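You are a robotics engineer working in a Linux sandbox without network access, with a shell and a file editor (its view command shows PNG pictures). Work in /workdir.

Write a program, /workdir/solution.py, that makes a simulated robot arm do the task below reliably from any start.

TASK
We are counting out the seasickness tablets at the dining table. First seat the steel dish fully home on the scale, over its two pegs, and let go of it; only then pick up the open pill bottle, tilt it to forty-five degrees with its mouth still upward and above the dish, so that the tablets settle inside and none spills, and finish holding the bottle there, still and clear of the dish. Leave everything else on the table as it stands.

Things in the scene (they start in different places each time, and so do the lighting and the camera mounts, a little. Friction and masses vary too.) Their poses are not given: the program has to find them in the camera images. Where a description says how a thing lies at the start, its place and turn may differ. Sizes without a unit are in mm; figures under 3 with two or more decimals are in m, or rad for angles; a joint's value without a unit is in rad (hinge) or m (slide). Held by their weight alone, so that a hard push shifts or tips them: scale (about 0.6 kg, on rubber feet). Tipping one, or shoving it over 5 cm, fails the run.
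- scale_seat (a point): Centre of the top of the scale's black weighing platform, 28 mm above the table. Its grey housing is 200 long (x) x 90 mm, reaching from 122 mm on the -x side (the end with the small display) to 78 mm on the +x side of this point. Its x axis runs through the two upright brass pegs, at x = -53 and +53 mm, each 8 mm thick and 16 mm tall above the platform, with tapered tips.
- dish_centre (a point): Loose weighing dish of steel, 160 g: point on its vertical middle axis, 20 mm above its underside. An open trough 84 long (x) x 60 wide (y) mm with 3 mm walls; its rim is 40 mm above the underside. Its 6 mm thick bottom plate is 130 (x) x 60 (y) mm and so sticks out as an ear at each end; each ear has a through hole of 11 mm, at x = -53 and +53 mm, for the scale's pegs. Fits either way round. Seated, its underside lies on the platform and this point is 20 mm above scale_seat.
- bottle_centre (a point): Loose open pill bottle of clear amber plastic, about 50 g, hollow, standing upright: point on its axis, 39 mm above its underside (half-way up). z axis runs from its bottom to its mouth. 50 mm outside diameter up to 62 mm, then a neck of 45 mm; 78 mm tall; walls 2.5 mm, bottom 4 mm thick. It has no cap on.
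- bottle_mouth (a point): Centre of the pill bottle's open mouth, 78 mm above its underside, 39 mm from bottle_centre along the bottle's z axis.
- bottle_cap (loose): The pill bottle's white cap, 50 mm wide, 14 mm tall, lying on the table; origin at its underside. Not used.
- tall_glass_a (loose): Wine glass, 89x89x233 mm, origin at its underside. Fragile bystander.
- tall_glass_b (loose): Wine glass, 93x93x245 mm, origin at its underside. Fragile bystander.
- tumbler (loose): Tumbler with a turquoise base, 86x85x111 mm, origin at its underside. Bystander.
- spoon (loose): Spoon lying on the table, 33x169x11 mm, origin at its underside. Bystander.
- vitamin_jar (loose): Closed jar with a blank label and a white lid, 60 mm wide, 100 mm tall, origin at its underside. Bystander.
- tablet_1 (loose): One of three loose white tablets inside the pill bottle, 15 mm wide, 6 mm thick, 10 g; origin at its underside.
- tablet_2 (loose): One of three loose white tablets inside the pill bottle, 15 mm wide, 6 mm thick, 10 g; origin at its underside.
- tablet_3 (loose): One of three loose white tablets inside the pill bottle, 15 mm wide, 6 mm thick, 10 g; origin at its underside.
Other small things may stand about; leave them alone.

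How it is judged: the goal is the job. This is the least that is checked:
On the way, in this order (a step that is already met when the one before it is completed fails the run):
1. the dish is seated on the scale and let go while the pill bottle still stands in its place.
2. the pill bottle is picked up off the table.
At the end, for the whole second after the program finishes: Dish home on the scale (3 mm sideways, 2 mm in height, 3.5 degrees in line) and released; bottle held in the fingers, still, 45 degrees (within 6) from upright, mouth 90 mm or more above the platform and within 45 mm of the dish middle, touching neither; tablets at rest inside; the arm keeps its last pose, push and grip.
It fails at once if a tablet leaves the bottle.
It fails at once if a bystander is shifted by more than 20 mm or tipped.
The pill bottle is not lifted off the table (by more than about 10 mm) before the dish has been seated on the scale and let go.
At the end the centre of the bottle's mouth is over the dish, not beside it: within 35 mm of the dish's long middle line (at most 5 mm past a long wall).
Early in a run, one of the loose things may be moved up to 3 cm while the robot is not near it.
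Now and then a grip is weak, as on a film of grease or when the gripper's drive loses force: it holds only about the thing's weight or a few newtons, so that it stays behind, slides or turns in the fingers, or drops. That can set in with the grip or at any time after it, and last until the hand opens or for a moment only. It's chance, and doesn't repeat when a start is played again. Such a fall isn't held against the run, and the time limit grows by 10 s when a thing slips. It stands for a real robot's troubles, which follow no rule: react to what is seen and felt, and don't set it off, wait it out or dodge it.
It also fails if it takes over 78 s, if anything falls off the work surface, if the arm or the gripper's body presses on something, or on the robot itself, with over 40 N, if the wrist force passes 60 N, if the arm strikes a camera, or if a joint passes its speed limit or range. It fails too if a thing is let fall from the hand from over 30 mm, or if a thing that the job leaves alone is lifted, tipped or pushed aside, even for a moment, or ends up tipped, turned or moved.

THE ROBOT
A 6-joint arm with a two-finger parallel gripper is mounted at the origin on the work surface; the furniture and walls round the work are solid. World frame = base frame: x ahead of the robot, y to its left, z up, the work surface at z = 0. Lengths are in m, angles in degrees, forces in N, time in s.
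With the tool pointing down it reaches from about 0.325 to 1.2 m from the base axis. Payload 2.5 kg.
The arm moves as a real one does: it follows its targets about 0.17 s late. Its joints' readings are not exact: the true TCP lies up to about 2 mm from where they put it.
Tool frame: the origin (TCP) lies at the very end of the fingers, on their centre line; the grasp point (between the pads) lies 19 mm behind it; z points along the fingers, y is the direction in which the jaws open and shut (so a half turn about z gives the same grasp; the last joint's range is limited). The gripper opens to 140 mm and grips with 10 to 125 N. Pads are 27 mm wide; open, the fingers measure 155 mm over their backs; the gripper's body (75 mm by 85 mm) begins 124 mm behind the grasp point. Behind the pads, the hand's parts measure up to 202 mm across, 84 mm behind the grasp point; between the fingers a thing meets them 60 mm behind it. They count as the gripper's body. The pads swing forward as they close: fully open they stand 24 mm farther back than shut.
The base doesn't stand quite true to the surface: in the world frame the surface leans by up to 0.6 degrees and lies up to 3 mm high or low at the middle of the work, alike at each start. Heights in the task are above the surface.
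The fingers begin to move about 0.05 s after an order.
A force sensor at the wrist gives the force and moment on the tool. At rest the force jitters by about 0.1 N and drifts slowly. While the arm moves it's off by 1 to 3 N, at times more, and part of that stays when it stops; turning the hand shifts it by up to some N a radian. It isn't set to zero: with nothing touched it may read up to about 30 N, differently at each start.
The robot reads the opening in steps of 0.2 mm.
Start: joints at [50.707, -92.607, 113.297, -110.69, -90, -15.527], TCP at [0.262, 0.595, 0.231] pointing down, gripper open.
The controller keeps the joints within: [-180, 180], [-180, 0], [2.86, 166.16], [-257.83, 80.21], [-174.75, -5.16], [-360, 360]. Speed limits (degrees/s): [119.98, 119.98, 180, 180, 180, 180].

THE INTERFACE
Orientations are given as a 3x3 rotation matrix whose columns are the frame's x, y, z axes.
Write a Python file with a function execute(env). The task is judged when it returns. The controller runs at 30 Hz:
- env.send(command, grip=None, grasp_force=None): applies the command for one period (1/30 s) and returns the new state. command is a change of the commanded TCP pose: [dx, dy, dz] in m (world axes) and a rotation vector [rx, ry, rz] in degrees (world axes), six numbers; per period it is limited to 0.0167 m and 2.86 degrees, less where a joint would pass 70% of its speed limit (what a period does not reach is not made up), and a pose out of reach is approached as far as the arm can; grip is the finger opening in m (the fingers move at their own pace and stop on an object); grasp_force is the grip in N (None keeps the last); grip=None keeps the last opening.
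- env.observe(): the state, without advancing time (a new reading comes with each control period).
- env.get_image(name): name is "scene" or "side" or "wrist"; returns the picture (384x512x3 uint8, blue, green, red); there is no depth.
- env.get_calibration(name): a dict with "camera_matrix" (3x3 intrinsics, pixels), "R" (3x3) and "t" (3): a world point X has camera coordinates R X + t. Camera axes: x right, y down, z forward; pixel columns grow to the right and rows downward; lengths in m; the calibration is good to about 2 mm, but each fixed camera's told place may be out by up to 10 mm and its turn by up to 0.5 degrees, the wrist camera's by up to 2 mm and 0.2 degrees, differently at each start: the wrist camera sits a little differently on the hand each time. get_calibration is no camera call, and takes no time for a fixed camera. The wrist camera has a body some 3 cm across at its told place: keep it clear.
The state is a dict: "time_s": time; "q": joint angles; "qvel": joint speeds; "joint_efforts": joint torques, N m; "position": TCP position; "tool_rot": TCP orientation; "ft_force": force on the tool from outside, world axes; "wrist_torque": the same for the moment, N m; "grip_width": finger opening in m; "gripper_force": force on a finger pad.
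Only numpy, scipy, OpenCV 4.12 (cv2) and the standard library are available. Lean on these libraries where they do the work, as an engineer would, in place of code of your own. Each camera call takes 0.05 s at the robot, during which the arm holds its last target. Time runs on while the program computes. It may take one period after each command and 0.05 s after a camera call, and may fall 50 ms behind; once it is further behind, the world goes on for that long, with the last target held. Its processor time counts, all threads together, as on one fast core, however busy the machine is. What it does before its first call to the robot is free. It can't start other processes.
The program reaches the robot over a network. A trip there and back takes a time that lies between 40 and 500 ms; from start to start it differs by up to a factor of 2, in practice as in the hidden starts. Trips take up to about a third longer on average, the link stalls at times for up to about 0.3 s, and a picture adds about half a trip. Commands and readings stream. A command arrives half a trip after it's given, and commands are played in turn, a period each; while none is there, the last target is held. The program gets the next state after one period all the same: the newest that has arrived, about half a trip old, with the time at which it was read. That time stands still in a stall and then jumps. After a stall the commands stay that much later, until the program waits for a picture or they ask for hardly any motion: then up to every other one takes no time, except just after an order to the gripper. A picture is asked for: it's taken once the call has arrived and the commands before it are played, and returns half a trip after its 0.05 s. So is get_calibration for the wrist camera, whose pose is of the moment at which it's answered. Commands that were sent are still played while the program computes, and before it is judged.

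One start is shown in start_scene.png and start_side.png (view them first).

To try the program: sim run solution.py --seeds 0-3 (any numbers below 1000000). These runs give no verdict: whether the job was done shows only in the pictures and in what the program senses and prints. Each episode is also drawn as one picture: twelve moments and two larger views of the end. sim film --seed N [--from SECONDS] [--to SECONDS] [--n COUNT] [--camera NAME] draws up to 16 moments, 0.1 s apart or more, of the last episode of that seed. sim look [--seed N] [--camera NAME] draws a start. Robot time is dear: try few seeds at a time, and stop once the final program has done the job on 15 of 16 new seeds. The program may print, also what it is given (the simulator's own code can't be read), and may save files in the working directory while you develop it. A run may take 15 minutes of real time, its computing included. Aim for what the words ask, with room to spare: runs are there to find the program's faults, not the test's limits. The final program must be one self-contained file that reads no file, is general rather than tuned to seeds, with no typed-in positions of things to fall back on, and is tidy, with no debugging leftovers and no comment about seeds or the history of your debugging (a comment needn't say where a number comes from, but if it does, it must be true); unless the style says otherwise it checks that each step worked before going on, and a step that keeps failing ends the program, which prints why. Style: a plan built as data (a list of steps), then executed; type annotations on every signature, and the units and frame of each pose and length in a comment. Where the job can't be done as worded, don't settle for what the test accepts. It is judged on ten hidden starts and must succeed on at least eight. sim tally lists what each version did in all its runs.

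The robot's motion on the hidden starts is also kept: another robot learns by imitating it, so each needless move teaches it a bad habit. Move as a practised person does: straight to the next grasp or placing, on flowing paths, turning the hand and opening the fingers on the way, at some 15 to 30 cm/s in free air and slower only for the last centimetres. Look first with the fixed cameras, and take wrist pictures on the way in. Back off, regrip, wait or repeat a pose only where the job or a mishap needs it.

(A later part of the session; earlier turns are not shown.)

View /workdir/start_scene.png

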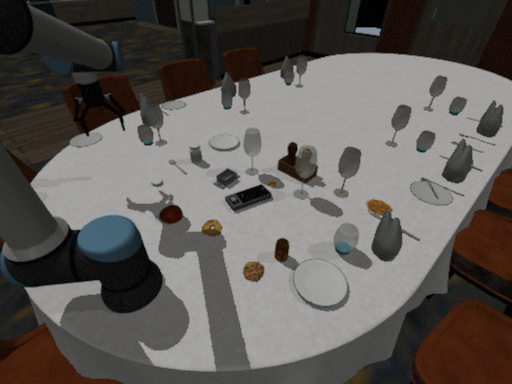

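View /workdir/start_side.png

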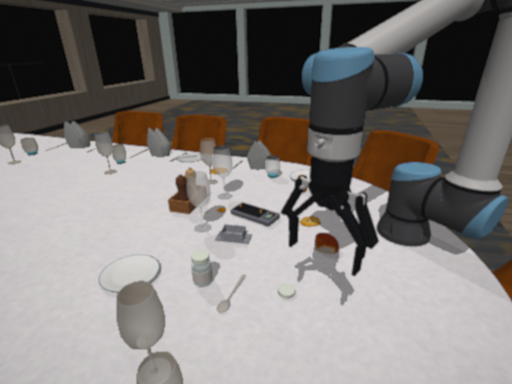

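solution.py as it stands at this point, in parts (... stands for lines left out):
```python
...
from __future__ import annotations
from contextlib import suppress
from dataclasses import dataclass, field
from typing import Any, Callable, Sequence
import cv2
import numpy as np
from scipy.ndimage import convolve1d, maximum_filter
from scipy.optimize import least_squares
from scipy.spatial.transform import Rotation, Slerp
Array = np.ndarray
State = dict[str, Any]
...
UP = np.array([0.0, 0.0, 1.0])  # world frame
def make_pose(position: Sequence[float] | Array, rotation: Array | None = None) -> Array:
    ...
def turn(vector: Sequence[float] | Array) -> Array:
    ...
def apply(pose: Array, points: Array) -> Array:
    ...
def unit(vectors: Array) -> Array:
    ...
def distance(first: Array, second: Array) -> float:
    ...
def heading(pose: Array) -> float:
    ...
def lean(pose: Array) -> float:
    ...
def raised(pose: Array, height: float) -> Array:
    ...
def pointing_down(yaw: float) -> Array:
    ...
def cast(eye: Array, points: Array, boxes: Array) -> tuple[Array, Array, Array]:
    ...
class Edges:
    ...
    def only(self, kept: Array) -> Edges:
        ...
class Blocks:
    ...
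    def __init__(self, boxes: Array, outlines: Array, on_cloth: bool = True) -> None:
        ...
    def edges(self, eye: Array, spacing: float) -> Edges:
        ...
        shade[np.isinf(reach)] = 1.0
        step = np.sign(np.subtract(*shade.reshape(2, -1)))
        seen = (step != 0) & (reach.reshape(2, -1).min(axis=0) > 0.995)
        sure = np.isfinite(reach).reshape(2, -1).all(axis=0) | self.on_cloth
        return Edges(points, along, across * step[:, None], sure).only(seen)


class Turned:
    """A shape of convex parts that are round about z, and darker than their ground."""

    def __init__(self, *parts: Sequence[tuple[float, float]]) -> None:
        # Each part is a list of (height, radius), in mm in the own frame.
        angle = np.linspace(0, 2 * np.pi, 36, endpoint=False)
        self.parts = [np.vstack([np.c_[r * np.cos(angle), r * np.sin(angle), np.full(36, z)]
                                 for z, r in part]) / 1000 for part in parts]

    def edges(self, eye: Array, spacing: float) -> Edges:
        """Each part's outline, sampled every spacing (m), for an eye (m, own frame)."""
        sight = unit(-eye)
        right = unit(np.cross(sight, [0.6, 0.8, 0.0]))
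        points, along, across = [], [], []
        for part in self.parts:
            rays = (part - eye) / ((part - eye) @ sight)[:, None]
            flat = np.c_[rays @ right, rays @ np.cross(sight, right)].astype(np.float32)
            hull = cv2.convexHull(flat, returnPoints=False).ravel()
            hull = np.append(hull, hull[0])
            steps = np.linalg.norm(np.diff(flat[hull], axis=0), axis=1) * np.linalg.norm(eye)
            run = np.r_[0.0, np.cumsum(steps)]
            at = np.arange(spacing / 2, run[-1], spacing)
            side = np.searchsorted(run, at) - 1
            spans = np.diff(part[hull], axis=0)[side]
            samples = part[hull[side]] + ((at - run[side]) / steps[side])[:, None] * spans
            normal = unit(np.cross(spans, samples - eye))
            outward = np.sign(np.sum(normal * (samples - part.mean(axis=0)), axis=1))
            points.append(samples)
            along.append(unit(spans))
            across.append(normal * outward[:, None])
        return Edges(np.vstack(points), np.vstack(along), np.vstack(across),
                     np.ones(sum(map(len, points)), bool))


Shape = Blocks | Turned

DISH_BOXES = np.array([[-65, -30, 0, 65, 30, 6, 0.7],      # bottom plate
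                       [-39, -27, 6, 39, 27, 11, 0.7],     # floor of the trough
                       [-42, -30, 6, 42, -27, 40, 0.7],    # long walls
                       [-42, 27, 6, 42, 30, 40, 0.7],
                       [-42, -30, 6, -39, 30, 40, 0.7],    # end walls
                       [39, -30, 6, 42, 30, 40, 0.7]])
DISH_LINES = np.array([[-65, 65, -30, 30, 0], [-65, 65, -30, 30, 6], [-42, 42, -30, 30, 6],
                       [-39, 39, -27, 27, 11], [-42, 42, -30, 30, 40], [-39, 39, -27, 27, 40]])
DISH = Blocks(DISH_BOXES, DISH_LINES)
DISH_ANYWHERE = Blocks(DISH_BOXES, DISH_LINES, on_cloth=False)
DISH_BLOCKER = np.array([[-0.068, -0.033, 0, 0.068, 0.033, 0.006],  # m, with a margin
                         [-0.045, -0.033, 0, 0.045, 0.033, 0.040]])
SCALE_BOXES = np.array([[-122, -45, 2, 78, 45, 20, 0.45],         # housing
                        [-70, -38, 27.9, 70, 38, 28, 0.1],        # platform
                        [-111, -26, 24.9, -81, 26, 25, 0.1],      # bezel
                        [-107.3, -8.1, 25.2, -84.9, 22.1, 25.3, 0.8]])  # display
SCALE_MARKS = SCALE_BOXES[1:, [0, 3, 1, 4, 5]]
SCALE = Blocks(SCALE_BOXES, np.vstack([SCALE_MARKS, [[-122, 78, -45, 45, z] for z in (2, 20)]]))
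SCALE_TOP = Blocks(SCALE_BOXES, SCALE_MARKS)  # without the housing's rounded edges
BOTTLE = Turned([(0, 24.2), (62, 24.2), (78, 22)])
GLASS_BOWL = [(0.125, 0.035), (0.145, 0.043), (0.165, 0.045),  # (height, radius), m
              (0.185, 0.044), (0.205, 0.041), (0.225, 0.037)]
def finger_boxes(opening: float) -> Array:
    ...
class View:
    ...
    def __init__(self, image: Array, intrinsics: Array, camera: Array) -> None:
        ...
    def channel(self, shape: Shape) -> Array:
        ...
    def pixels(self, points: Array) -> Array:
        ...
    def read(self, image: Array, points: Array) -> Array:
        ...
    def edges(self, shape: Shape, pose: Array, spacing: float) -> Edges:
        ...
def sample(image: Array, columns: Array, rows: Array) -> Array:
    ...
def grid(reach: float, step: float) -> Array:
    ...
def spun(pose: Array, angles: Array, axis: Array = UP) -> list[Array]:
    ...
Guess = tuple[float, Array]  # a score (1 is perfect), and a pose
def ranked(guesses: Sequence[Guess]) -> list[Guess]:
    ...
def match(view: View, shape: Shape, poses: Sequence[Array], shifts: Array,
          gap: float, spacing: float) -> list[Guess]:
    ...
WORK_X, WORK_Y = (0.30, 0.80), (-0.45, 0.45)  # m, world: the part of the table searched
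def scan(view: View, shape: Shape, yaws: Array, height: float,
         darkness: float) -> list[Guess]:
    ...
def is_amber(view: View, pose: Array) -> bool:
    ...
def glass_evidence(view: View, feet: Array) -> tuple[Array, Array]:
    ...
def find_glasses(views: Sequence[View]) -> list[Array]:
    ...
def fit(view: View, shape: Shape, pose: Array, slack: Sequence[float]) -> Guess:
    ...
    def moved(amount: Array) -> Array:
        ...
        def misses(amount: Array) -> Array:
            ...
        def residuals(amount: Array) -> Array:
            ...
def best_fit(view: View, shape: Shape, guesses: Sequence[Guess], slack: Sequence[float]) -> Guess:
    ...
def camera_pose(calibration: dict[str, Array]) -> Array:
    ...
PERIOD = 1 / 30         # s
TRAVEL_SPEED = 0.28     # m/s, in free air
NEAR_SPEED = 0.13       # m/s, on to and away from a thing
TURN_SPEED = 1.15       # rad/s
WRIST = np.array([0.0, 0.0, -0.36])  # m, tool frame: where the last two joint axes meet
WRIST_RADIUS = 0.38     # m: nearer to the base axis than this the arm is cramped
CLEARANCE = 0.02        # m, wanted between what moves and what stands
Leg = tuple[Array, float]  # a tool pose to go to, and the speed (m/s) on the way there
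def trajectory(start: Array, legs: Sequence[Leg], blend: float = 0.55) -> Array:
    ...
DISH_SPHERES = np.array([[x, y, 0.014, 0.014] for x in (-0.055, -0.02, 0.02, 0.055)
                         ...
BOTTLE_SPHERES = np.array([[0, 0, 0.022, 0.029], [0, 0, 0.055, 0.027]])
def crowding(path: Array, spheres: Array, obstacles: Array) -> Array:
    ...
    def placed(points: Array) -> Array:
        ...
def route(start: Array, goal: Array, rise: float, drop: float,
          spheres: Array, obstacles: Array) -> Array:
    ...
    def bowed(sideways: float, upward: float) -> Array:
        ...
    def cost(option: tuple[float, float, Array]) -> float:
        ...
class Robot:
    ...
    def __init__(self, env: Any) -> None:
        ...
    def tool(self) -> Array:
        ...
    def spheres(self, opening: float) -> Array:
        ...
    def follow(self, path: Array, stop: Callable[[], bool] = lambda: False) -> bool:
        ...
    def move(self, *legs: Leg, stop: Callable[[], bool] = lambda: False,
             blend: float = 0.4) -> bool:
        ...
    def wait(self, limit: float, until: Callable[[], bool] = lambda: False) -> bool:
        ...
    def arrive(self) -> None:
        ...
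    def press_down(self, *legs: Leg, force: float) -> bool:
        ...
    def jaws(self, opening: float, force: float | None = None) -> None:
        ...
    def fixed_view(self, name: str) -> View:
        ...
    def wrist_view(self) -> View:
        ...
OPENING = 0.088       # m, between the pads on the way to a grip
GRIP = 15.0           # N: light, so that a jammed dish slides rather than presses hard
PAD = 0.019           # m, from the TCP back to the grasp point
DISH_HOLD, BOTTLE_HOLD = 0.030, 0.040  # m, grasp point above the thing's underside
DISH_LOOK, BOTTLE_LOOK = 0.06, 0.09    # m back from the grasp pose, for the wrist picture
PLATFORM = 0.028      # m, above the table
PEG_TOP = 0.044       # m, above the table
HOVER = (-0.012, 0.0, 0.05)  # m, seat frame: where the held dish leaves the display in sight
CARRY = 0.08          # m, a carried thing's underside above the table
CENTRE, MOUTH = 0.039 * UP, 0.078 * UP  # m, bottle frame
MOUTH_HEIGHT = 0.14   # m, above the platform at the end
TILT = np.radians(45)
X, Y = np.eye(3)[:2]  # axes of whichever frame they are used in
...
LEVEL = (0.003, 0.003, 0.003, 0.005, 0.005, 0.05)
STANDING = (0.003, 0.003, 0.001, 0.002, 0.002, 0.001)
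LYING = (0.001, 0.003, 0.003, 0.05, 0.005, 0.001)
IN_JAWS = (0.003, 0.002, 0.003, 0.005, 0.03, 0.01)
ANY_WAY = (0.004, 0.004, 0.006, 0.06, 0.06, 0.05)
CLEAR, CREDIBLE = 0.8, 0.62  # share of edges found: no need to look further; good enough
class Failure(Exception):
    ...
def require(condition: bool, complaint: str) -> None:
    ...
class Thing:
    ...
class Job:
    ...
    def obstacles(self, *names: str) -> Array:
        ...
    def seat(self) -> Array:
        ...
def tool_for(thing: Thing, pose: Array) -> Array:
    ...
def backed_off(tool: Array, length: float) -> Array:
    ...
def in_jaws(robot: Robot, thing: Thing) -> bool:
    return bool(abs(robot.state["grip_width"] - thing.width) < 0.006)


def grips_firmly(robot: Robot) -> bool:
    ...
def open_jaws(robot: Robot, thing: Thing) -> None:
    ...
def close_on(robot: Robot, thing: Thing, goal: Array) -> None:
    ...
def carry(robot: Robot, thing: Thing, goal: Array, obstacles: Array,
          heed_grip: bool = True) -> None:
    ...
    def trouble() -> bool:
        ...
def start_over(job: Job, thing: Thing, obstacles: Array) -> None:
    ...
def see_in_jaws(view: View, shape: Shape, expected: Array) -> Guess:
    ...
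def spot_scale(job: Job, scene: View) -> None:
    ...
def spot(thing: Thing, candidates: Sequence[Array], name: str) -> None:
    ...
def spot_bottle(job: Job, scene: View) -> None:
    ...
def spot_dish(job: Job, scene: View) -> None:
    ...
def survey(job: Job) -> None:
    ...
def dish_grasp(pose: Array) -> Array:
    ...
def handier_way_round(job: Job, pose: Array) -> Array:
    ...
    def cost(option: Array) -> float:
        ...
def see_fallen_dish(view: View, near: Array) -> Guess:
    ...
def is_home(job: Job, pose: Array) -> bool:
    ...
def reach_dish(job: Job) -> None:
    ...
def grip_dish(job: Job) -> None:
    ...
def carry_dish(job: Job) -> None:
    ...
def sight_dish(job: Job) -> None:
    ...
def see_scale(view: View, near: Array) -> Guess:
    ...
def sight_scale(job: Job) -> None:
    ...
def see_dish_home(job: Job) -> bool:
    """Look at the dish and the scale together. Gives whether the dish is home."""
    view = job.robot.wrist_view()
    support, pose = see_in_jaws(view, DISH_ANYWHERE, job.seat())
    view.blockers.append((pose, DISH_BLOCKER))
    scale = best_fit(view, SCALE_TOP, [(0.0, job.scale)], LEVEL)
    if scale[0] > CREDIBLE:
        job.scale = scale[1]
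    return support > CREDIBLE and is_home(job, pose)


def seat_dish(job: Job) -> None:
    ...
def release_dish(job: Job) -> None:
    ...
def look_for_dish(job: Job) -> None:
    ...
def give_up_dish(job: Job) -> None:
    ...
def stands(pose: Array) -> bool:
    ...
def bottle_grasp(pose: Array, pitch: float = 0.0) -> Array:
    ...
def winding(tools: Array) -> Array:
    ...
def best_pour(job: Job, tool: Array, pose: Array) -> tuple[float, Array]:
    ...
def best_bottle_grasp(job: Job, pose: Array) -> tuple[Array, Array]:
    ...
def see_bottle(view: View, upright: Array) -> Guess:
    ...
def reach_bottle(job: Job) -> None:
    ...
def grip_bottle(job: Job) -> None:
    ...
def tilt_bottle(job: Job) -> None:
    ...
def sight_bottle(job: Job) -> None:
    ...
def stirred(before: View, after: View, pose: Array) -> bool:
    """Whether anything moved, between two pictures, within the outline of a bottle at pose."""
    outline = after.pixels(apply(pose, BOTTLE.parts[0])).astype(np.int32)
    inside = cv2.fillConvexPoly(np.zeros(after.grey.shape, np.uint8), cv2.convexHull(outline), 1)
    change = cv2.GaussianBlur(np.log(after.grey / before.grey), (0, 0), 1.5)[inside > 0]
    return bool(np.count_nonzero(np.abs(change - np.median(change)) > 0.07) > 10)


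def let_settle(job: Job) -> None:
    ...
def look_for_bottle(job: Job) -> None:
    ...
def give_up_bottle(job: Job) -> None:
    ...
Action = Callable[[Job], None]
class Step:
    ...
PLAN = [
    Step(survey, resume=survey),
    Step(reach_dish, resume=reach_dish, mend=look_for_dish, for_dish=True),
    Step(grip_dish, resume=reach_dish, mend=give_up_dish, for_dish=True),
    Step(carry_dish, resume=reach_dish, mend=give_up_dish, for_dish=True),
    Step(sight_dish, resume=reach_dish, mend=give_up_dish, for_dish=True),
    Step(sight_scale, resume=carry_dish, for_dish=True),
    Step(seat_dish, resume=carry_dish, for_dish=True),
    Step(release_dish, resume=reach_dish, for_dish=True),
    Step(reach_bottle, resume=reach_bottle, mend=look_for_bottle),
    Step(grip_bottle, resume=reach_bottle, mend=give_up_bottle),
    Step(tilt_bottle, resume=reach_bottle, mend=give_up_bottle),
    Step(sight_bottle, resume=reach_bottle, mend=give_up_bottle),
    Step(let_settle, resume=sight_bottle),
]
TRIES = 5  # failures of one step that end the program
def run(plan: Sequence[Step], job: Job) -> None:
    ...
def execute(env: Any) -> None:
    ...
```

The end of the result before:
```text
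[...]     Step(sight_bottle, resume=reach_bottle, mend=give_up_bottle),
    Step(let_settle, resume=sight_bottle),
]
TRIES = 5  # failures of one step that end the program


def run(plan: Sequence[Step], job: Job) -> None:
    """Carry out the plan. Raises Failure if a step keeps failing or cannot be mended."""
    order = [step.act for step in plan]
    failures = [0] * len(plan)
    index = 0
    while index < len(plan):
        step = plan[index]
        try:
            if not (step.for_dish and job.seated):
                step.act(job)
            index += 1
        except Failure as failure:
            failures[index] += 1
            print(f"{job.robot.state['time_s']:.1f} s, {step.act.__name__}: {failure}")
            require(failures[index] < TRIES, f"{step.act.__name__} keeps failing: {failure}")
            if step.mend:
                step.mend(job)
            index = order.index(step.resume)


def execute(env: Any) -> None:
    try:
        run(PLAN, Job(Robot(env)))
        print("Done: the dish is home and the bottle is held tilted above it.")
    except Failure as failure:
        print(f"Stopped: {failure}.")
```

```bash
cd /workdir; python3 - <<'E'
s=open('solution.py').read()
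def rep(a,b):
    global s
    assert s.count(a)==1,(s.count(a),a)
    s=s.replace(a,b)
i=s.index("class Turned"); j=s.index("Shape = Blocks")
s=s[:i]+'''class Turned:
    """A convex shape that is round about z, and darker than what lies behind it."""

    def __init__(self, profile: Sequence[tuple[float, float]]) -> None:
        # profile: (height, radius) of its rings, in mm in the own frame.
        angle = np.linspace(0, 2 * np.pi, 36, endpoint=False)
        self.rings = np.vstack([np.c_[r * np.cos(angle), r * np.sin(angle), np.full(36, z)]
                                for z, r in profile]) / 1000

    def edges(self, eye: Array, spacing: float) -> Edges:
        """The outline, sampled every spacing (m), for an eye (m, own frame)."""
        sight = unit(-eye)
        right = unit(np.cross(sight, [0.6, 0.8, 0.0]))
        rays = (self.rings - eye) / ((self.rings - eye) @ sight)[:, None]
        flat = np.c_[rays @ right, rays @ np.cross(sight, right)].astype(np.float32)
        hull = cv2.convexHull(flat, returnPoints=False).ravel()
        hull = np.append(hull, hull[0])
        steps = np.linalg.norm(np.diff(flat[hull], axis=0), axis=1) * np.linalg.norm(eye)
        run = np.r_[0.0, np.cumsum(steps)]
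        at = np.arange(spacing / 2, run[-1], spacing)
        side = np.searchsorted(run, at) - 1
        spans = np.diff(self.rings[hull], axis=0)[side]
        points = self.rings[hull[side]] + ((at - run[side]) / steps[side])[:, None] * spans
        normal = unit(np.cross(spans, points - eye))
        outward = np.sign(np.sum(normal * (points - self.rings.mean(axis=0)), axis=1))
        return Edges(points, unit(spans), normal * outward[:, None], np.ones(len(points), bool))


'''+s[j:]
s=s.replace("        run = np.r_[0.0, np.cumsum(steps)]\n        at = np.arange(spacing / 2, run[-1], spacing)\n        side = np.searchsorted(run, at) - 1","        ends = np.r_[0.0, np.cumsum(steps)]\n        at = np.arange(spacing / 2, ends[-1], spacing)\n        side = np.searchsorted(ends, at) - 1").replace("(at - run[side])","(at - ends[side])")
rep("BOTTLE.parts[0]","BOTTLE.rings")
rep('''    scale = best_fit(view, SCALE_TOP, [(0.0, job.scale)], LEVEL)
    if scale[0] > CREDIBLE:
        job.scale = scale[1]
''','''    scale_support, scale = fit(view, SCALE_TOP, job.scale, LEVEL)
    if scale_support > CREDIBLE:
        job.scale = scale
''')
rep('''    return bool(abs(robot.state["grip_width"] - thing.width) < 0.006)''','''    """Whether the jaws stand at the thing's width (or a little less, as on the bottle's neck)."""
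    return bool(-0.010 < robot.state["grip_width"] - thing.width < 0.006)''')
rep("DISH_BOXES = np.array([[-65","# Boxes, outlines and profiles are in mm, in each thing's own frame, as Blocks and Turned take them.\nDISH_BOXES = np.array([[-65")
open('solution.py','w').write(s)
E
sed -i 's/BOTTLE.parts\[0\]/BOTTLE.rings/' devtail.py; awk 'length>100' solution.py; python3 -m pyflakes solution.py; sim run solution.py --seeds 100-107 | grep -v drawn
```

```text
seed 100: ran (20.53 s, 1.2 s of it while the program computed)
  peaks (forces smoothed over 0.04 s; joint_speed as a share of its limit): {'wrist_N': 11.79, 'joint_speed': 0.42}
  printed:
    Done: the dish is home and the bottle is held tilted above it.
seed 101: ran (19.78 s, 1.12 s of it while the program computed)
  peaks (forces smoothed over 0.04 s; joint_speed as a share of its limit): {'wrist_N': 20.55, 'joint_speed': 0.56}
  printed:
    Done: the dish is home and the bottle is held tilted above it.
seed 102: ran (22.74 s, 1.68 s of it while the program computed)
  peaks (forces smoothed over 0.04 s; joint_speed as a share of its limit): {'wrist_N': 23.25, 'joint_speed': 0.41}
  printed:
    Done: the dish is home and the bottle is held tilted above it.
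seed 103: ran (21.49 s, 1.46 s of it while the program computed)
  peaks (forces smoothed over 0.04 s; joint_speed as a share of its limit): {'wrist_N': 9.13, 'joint_speed': 0.57}
  printed:
    8.1 s, sight_scale: too little of the scale's display is in sight
    Done: the dish is home and the bottle is held tilted above it.
seed 104: ran (19.68 s, 1.06 s of it while the program computed)
  peaks (forces smoothed over 0.04 s; joint_speed as a share of its limit): {'wrist_N': 8.62, 'joint_speed': 0.48}
  printed:
    Done: the dish is home and the bottle is held tilted above it.
seed 105: ran (19.92 s, 0.98 s of it while the program computed)
  peaks (forces smoothed over 0.04 s; joint_speed as a share of its limit): {'wrist_N': 9.35, 'joint_speed': 0.53}
  printed:
    Done: the dish is home and the bottle is held tilted above it.
seed 106: ran (20.81 s, 0.88 s of it while the program computed)
  peaks (forces smoothed over 0.04 s; joint_speed as a share of its limit): {'wrist_N': 7.72, 'joint_speed': 0.39}
  printed:
    Done: the dish is home and the bottle is held tilted above it.
seed 107: ran (21.07 s, 1.14 s of it while the program computed)
  peaks (forces smoothed over 0.04 s; joint_speed as a share of its limit): {'wrist_N': 10.98, 'joint_speed': 0.49}
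  printed:
    Done: the dish is home and the bottle is held tilted above it.
8 run
```

```bash
cd /workdir; sim run solution.py --seeds 108-115 | grep -v drawn; cat > ends.py <<'E'
import cv2,glob,numpy as np,sys,os
o=[]
for s in range(int(sys.argv[1]),int(sys.argv[2])+1):
    f=max(glob.glob(f'pics/film_*_{s}.png'),key=os.path.getmtime); im=cv2.imread(f)
    e=np.hstack([cv2.resize(im[675:,:600],(400,300)),cv2.resize(im[675+110:675+340,700:1050],(456,300),interpolation=cv2.INTER_CUBIC)]); cv2.putText(e,str(s),(100,20),0,.7,(0,0,255),2); o.append(e)
cv2.imwrite(sys.argv[3],np.vstack([np.hstack(o[i:i+2]) for i in range(0,len(o),2)]))
E
python3 ends.py 100 107 m.png; python3 ends.py 108 115 m2.png
```

View /workdir/m.png

View /workdir/m2.png

```text
seed 108: ran (20.44 s, 1.02 s of it while the program computed)
  peaks (forces smoothed over 0.04 s; joint_speed as a share of its limit): {'wrist_N': 15.61, 'joint_speed': 0.53}
  printed:
    Done: the dish is home and the bottle is held tilted above it.
seed 109: ran (19.98 s, 1.02 s of it while the program computed)
  peaks (forces smoothed over 0.04 s; joint_speed as a share of its limit): {'wrist_N': 11.15, 'joint_speed': 0.56}
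  printed:
    Done: the dish is home and the bottle is held tilted above it.
seed 110: ran (20.86 s, 1.06 s of it while the program computed)
  peaks (forces smoothed over 0.04 s; joint_speed as a share of its limit): {'wrist_N': 9.51, 'joint_speed': 0.47}
  printed:
    Done: the dish is home and the bottle is held tilted above it.
seed 111: ran (20.63 s, 1.1 s of it while the program computed)
  peaks (forces smoothed over 0.04 s; joint_speed as a share of its limit): {'wrist_N': 10.37, 'joint_speed': 0.48}
  printed:
    Done: the dish is home and the bottle is held tilted above it.
seed 112: ran (19.37 s, 1.0 s of it while the program computed)
  peaks (forces smoothed over 0.04 s; joint_speed as a share of its limit): {'wrist_N': 9.21, 'joint_speed': 0.47}
  printed:
    Done: the dish is home and the bottle is held tilted above it.
seed 113: ran (21.95 s, 1.0 s of it while the program computed)
  peaks (forces smoothed over 0.04 s; joint_speed as a share of its limit): {'wrist_N': 10.53, 'joint_speed': 0.42}
  printed:
    Done: the dish is home and the bottle is held tilted above it.
seed 114: ran (25.04 s, 2.23 s of it while the program computed)
  peaks (forces smoothed over 0.04 s; joint_speed as a share of its limit): {'wrist_N': 11.14, 'joint_speed': 0.56}
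  printed:
    22.9 s, let_settle: the bottle or its tablets are still moving
    Done: the dish is home and the bottle is held tilted above it.
seed 115: ran (21.44 s, 1.5 s of it while the program computed)
  peaks (forces smoothed over 0.04 s; joint_speed as a share of its limit): {'wrist_N': 13.09, 'joint_speed': 0.41}
  printed:
    Done: the dish is home and the bottle is held tilted above it.
8 run
```

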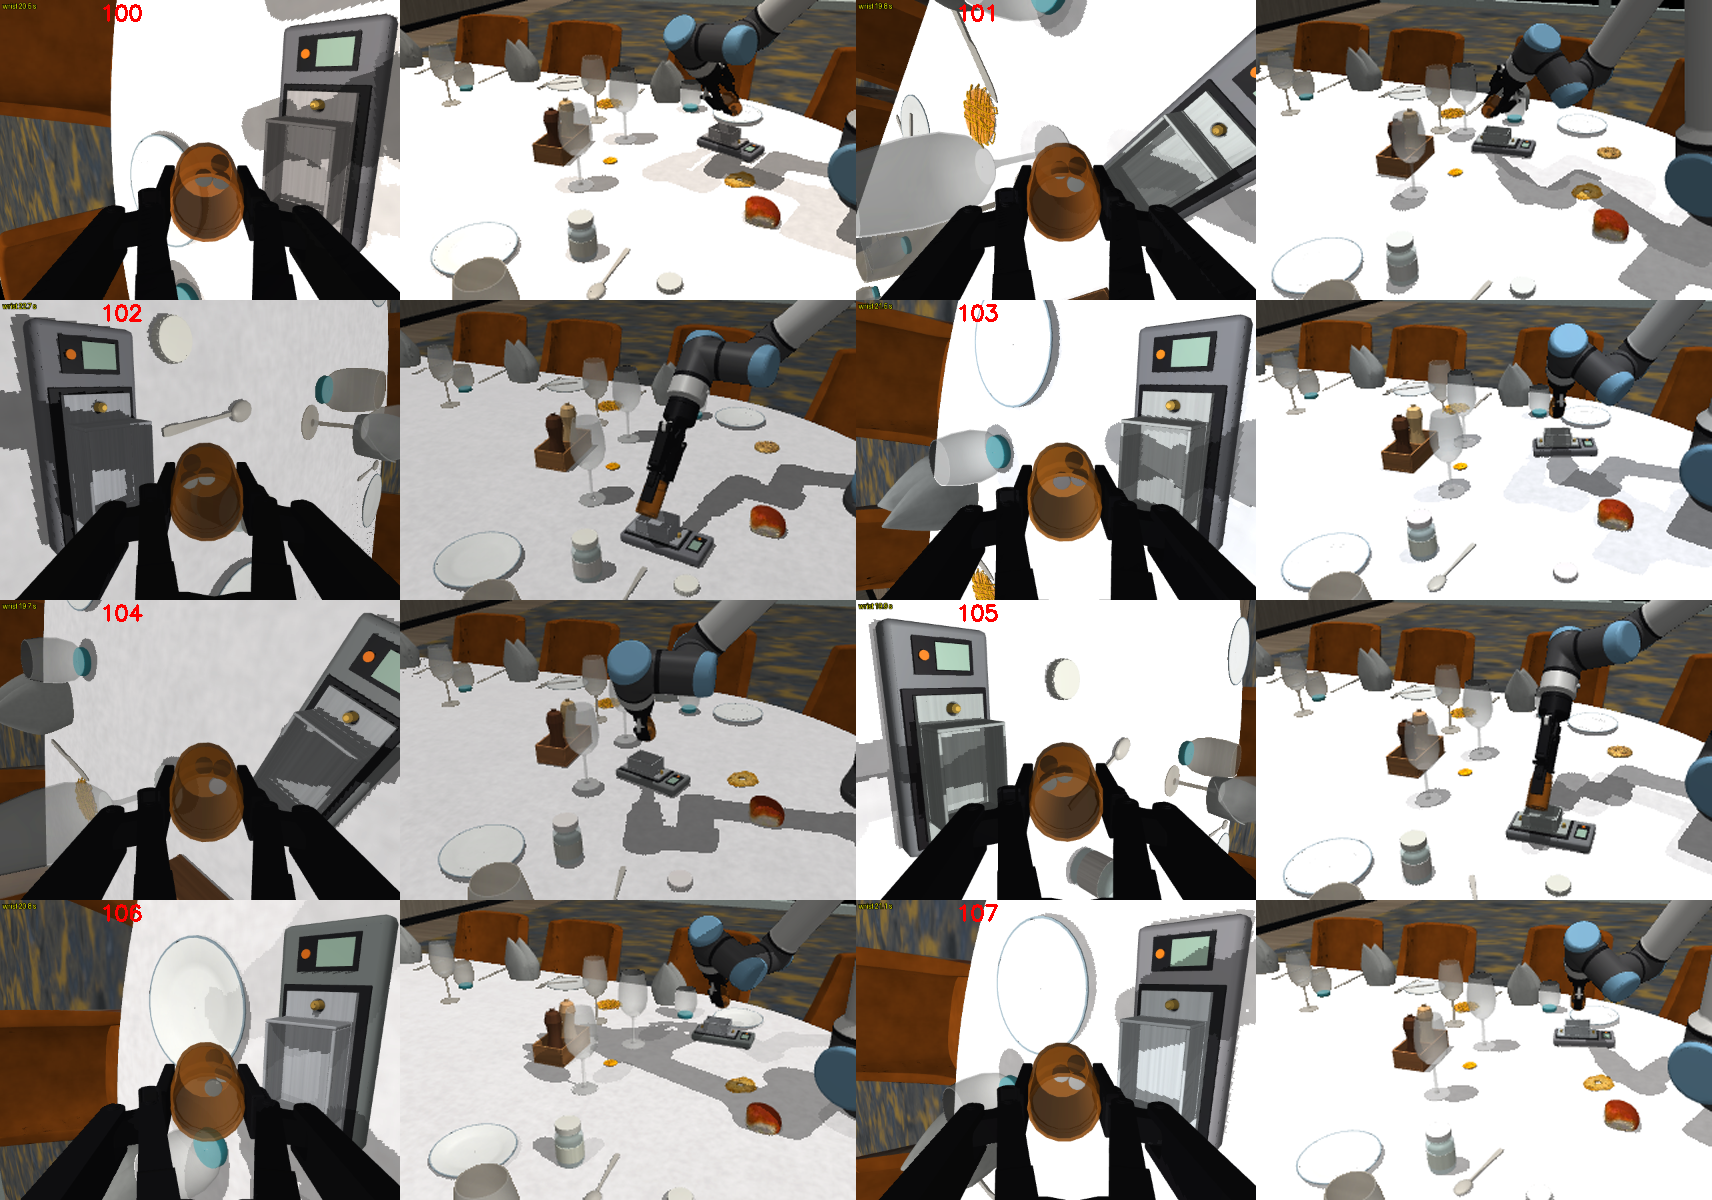

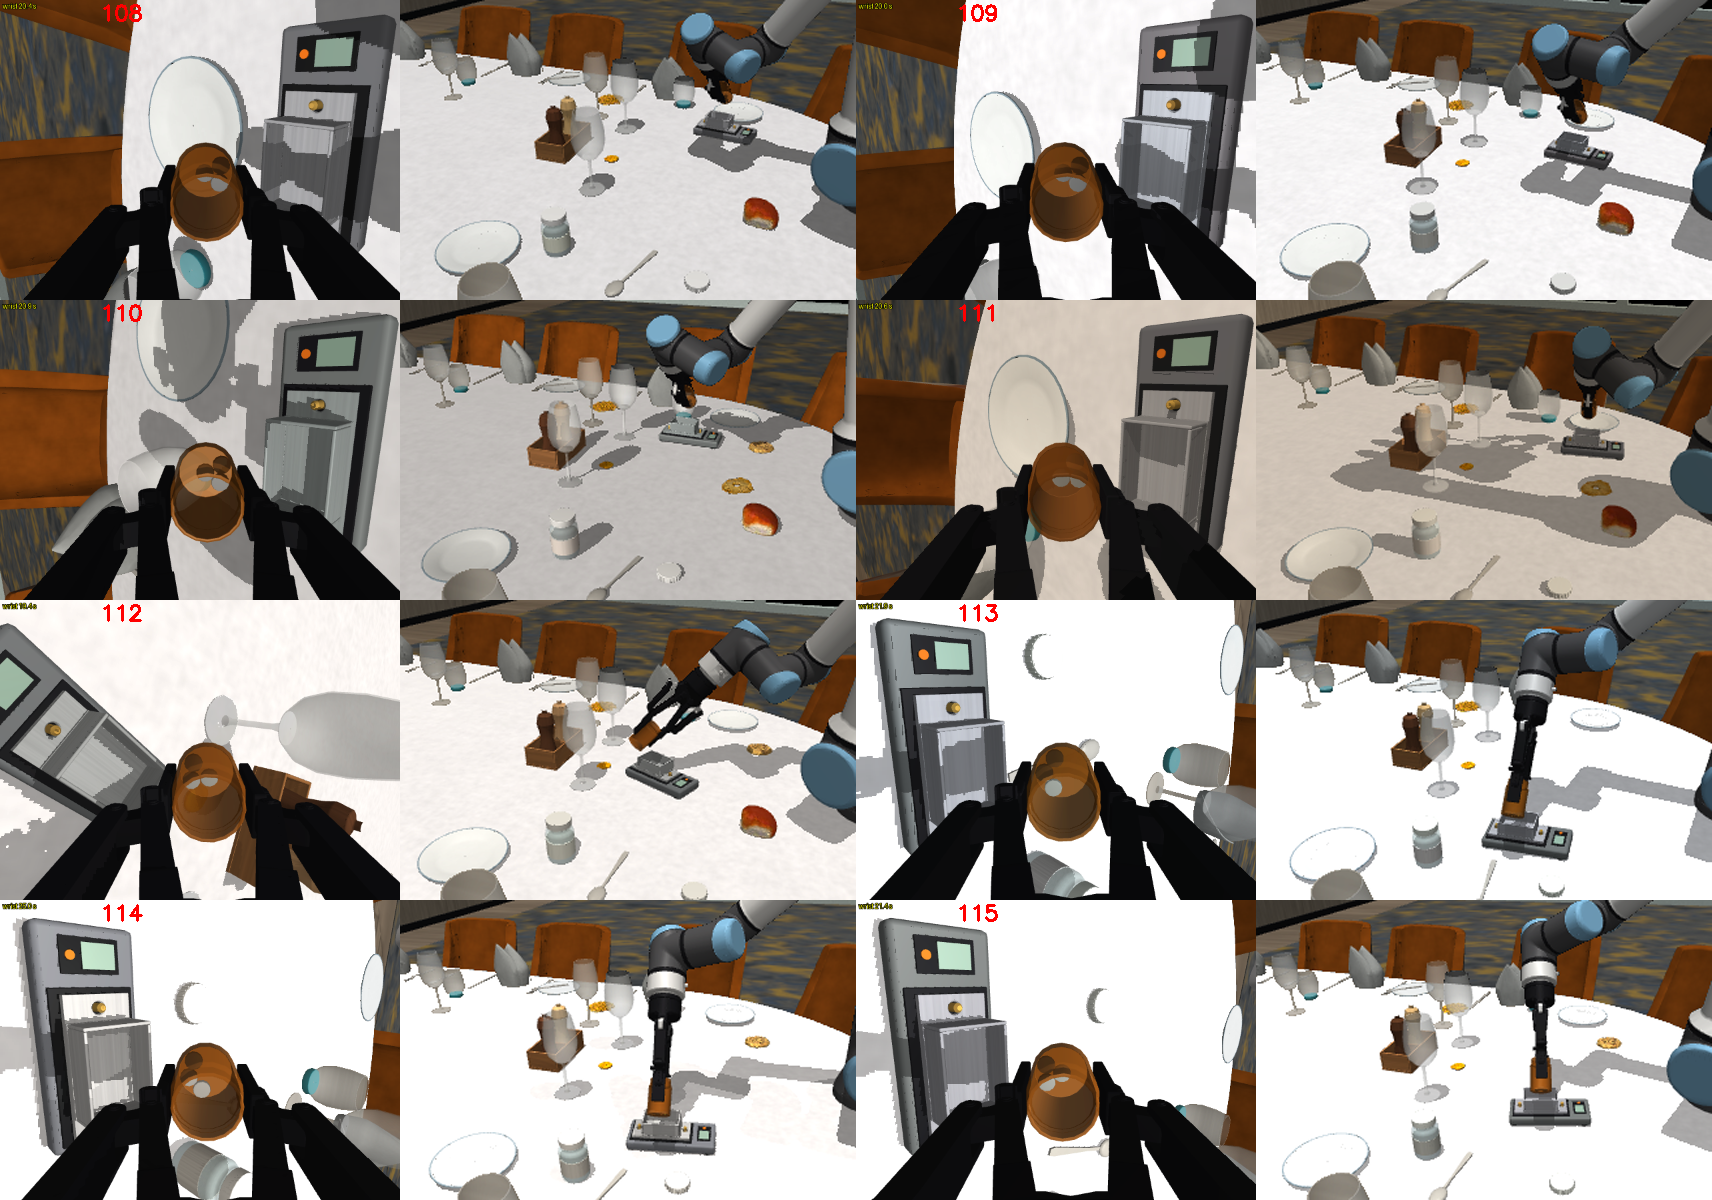

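```bash
cd /workdir; sim film --seed 114 --from 21.5 --to 25.04 --n 12 --camera wrist; python3 - <<'E'
import subprocess,cv2,numpy as np
T={100:20.53,101:19.78,102:22.74,103:21.49,104:19.68,105:19.92,106:20.81,107:21.07,108:20.44,109:19.98,110:20.86,111:20.63,112:19.37,113:21.95,114:25.04,115:21.44}
for s,t in T.items():
    f=subprocess.run(f'sim film --seed {s} --from {t-1.05} --to {t-.02} --n 4 --camera wrist',shell=True,capture_output=True,text=True).stdout.split()[-1]
    im=cv2.imread(f).astype(float); h,w=im.shape[:2]; w//=4
    fr=[cv2.GaussianBlur(im[int(h*.45):int(h*.82),i*w+int(w*.4):i*w+int(w*.63)].mean(2),(0,0),1) for i in range(4)]
    print(s,im.shape,[round(np.abs(x-fr[0]).max(),1) for x in fr[1:]])
E
sim tally | tail -15
```

```text
picture: /workdir/pics/part_3_114.png
100 (900, 1200, 3) [np.float64(248.0), np.float64(0.1), np.float64(248.0)]
101 (900, 1200, 3) [np.float64(247.7), np.float64(3.0), np.float64(247.7)]
102 (900, 1200, 3) [np.float64(201.5), np.float64(3.3), np.float64(201.5)]
103 (900, 1200, 3) [np.float64(247.7), np.float64(7.5), np.float64(247.7)]
104 (900, 1200, 3) [np.float64(206.2), np.float64(0.2), np.float64(206.2)]
105 (900, 1200, 3) [np.float64(247.7), np.float64(10.4), np.float64(247.7)]
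106 (900, 1200, 3) [np.float64(218.7), np.float64(0.1), np.float64(218.7)]
107 (900, 1200, 3) [np.float64(247.0), np.float64(0.1), np.float64(247.0)]
108 (900, 1200, 3) [np.float64(226.2), np.float64(8.8), np.float64(226.2)]
109 (900, 1200, 3) [np.float64(246.3), np.float64(18.1), np.float64(246.3)]
110 (900, 1200, 3) [np.float64(198.6), np.float64(0.3), np.float64(198.6)]
111 (900, 1200, 3) [np.float64(194.0), np.float64(0.7), np.float64(194.0)]
112 (900, 1200, 3) [np.float64(243.2), np.float64(8.0), np.float64(243.2)]
113 (900, 1200, 3) [np.float64(247.3), np.float64(8.8), np.float64(247.3)]
114 (900, 1200, 3) [np.float64(247.0), np.float64(14.4), np.float64(247.0)]
115 (900, 1200, 3) [np.float64(247.7), np.float64(4.7), np.float64(247.7)]
version 1, cap.py: 16 runs, on seeds 0-15; peak wrist force 0 N, highest fall 0 mm, largest shift of a thing to be left alone 0 mm
version 2, cap2.py: 1 runs, on seeds 0; peak wrist force 1 N, highest fall 0 mm, largest shift of a thing to be left alone 0 mm
version 3, dev.py: 1 runs, on seeds 0; peak wrist force 13 N, highest fall 0 mm, largest shift of a thing to be left alone 0 mm
version 4, dev.py: 6 runs, on seeds 1-6; peak wrist force 28 N, highest fall 1 mm, largest shift of a thing to be left alone 0 mm
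version 5, dev.py: 7 runs, on seeds 7-13; peak wrist force 46 N, highest fall 0 mm, largest shift of a thing to be left alone 0 mm
version 6, fA.py: 1 runs, on seeds 13; peak wrist force 9 N, highest fall 46 mm, largest shift of a thing to be left alone 0 mm
version 7, fB.py: 1 runs, on seeds 7; peak wrist force 9 N, highest fall 33 mm, largest shift of a thing to be left alone 8 mm
version 8, fA.py: 1 runs, on seeds 14; peak wrist force 32 N, highest fall 0 mm, largest shift of a thing to be left alone 0 mm
version 9, fB.py: 1 runs, on seeds 15; peak wrist force 9 N, highest fall 0 mm, largest shift of a thing to be left alone 0 mm
version 10, solution.py as it stands: 16 runs, on seeds 100-115; peak wrist force 23 N, highest fall 0 mm, largest shift of a thing to be left alone 0 mm
```

```bash
cd /workdir; python3 - <<'E'
import subprocess,cv2,numpy as np
T={100:20.53,101:19.78,102:22.74,103:21.49,104:19.68,105:19.92,106:20.81,107:21.07,108:20.44,109:19.98,110:20.86,111:20.63,112:19.37,113:21.95,114:25.04,115:21.44}
o=[]
for s,t in T.items():
    f=subprocess.run(f'sim film --seed {s} --from {t-1.0} --to {t-.02} --n 4 --camera wrist',shell=True,capture_output=True,text=True).stdout.split()[-1]
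    im=cv2.imread(f); fr=[im[y+205:y+365,x+250:x+370] for y in(0,450) for x in(0,600)]
    g=[cv2.GaussianBlur(x.astype(float).mean(2),(0,0),1) for x in fr]
    print(s,[float(round(np.abs(x-g[0]).max(),1)) for x in g[1:]]); o.append(np.hstack([fr[0],fr[3]]))
cv2.imwrite('m.png',cv2.resize(np.vstack([np.hstack(o[i:i+4]) for i in range(0,16,4)]),None,fx=1.8,fy=1.8))
E
```

View /workdir/m.png

```text
100 [0.1, 1.1, 1.9]
101 [1.0, 8.5, 1.0]
102 [2.1, 0.9, 0.2]
103 [1.0, 1.2, 7.2]
104 [0.8, 0.8, 0.8]
105 [1.4, 1.4, 6.9]
106 [1.3, 4.4, 4.4]
107 [2.0, 1.4, 0.1]
108 [0.1, 7.3, 7.3]
109 [9.7, 0.1, 0.1]
110 [0.6, 0.1, 0.5]
111 [0.3, 0.2, 0.3]
112 [1.4, 6.3, 6.3]
113 [6.8, 6.8, 6.8]
114 [2.6, 2.6, 1.0]
115 [0.3, 5.7, 5.7]
```

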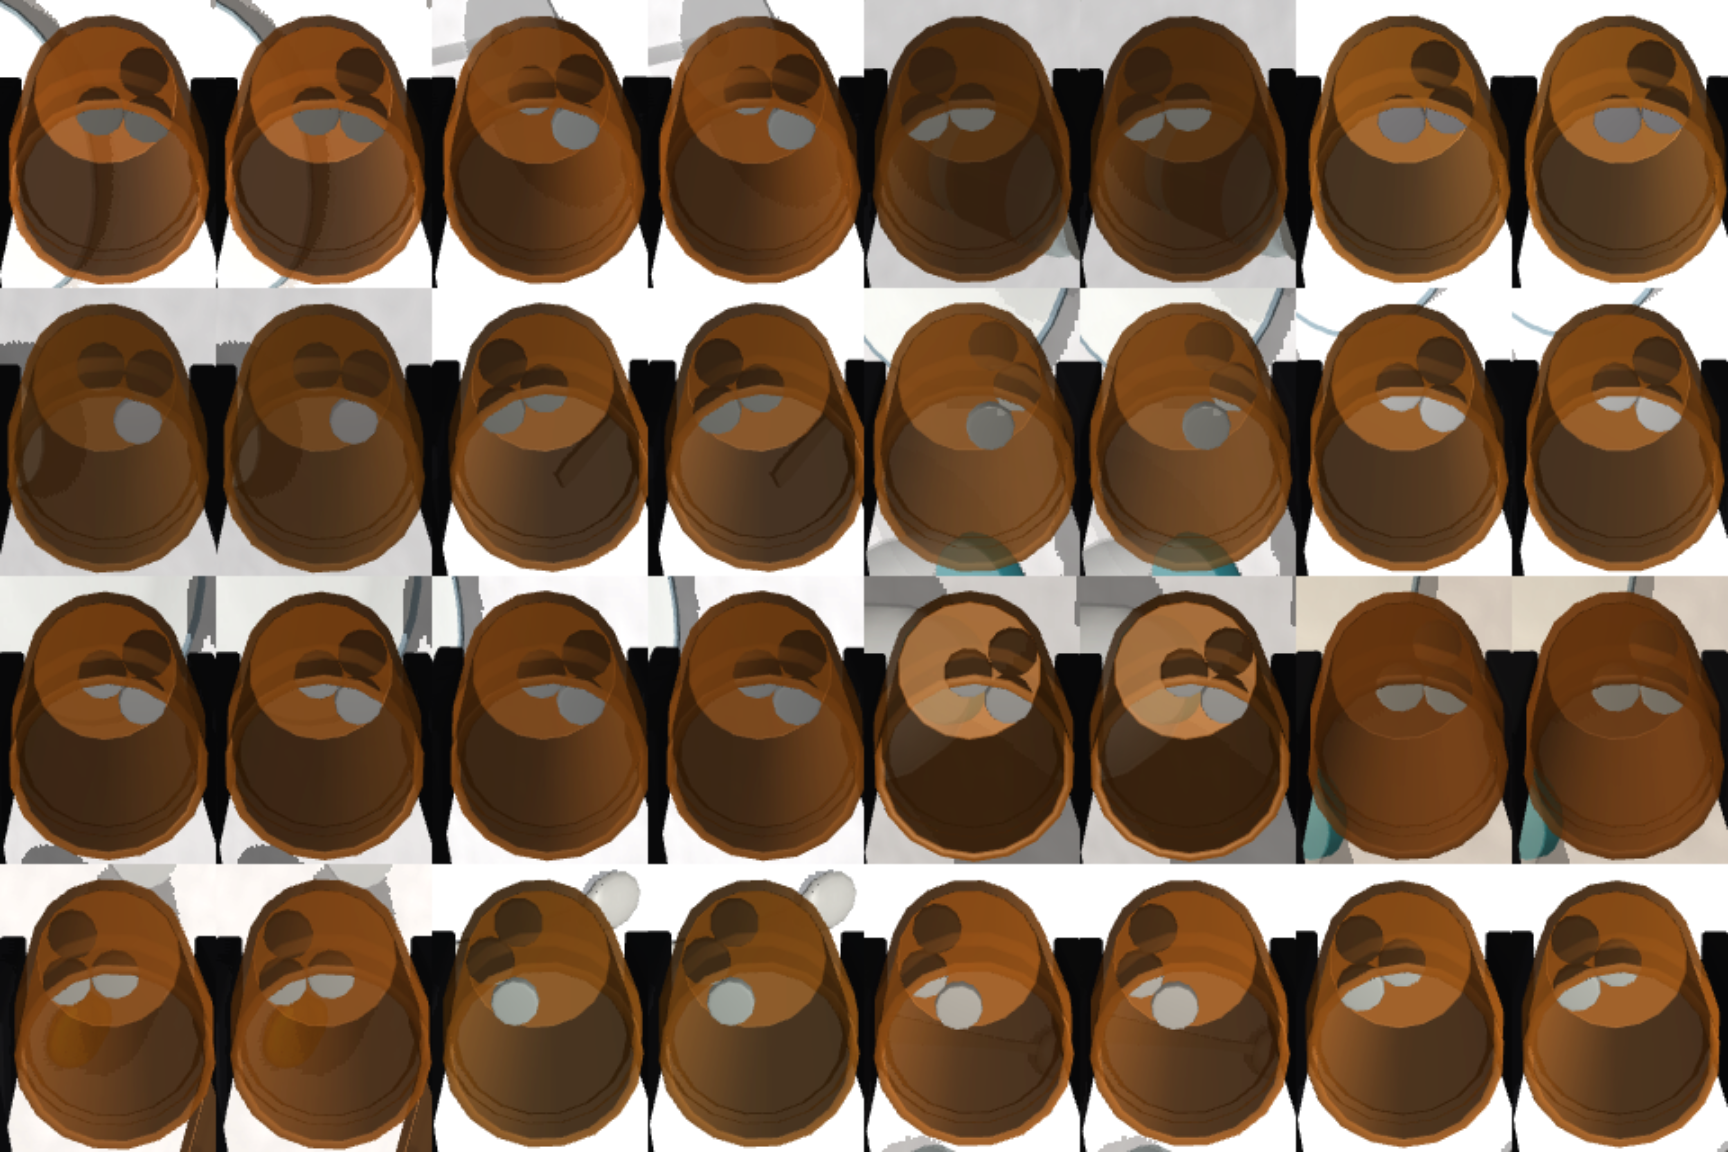

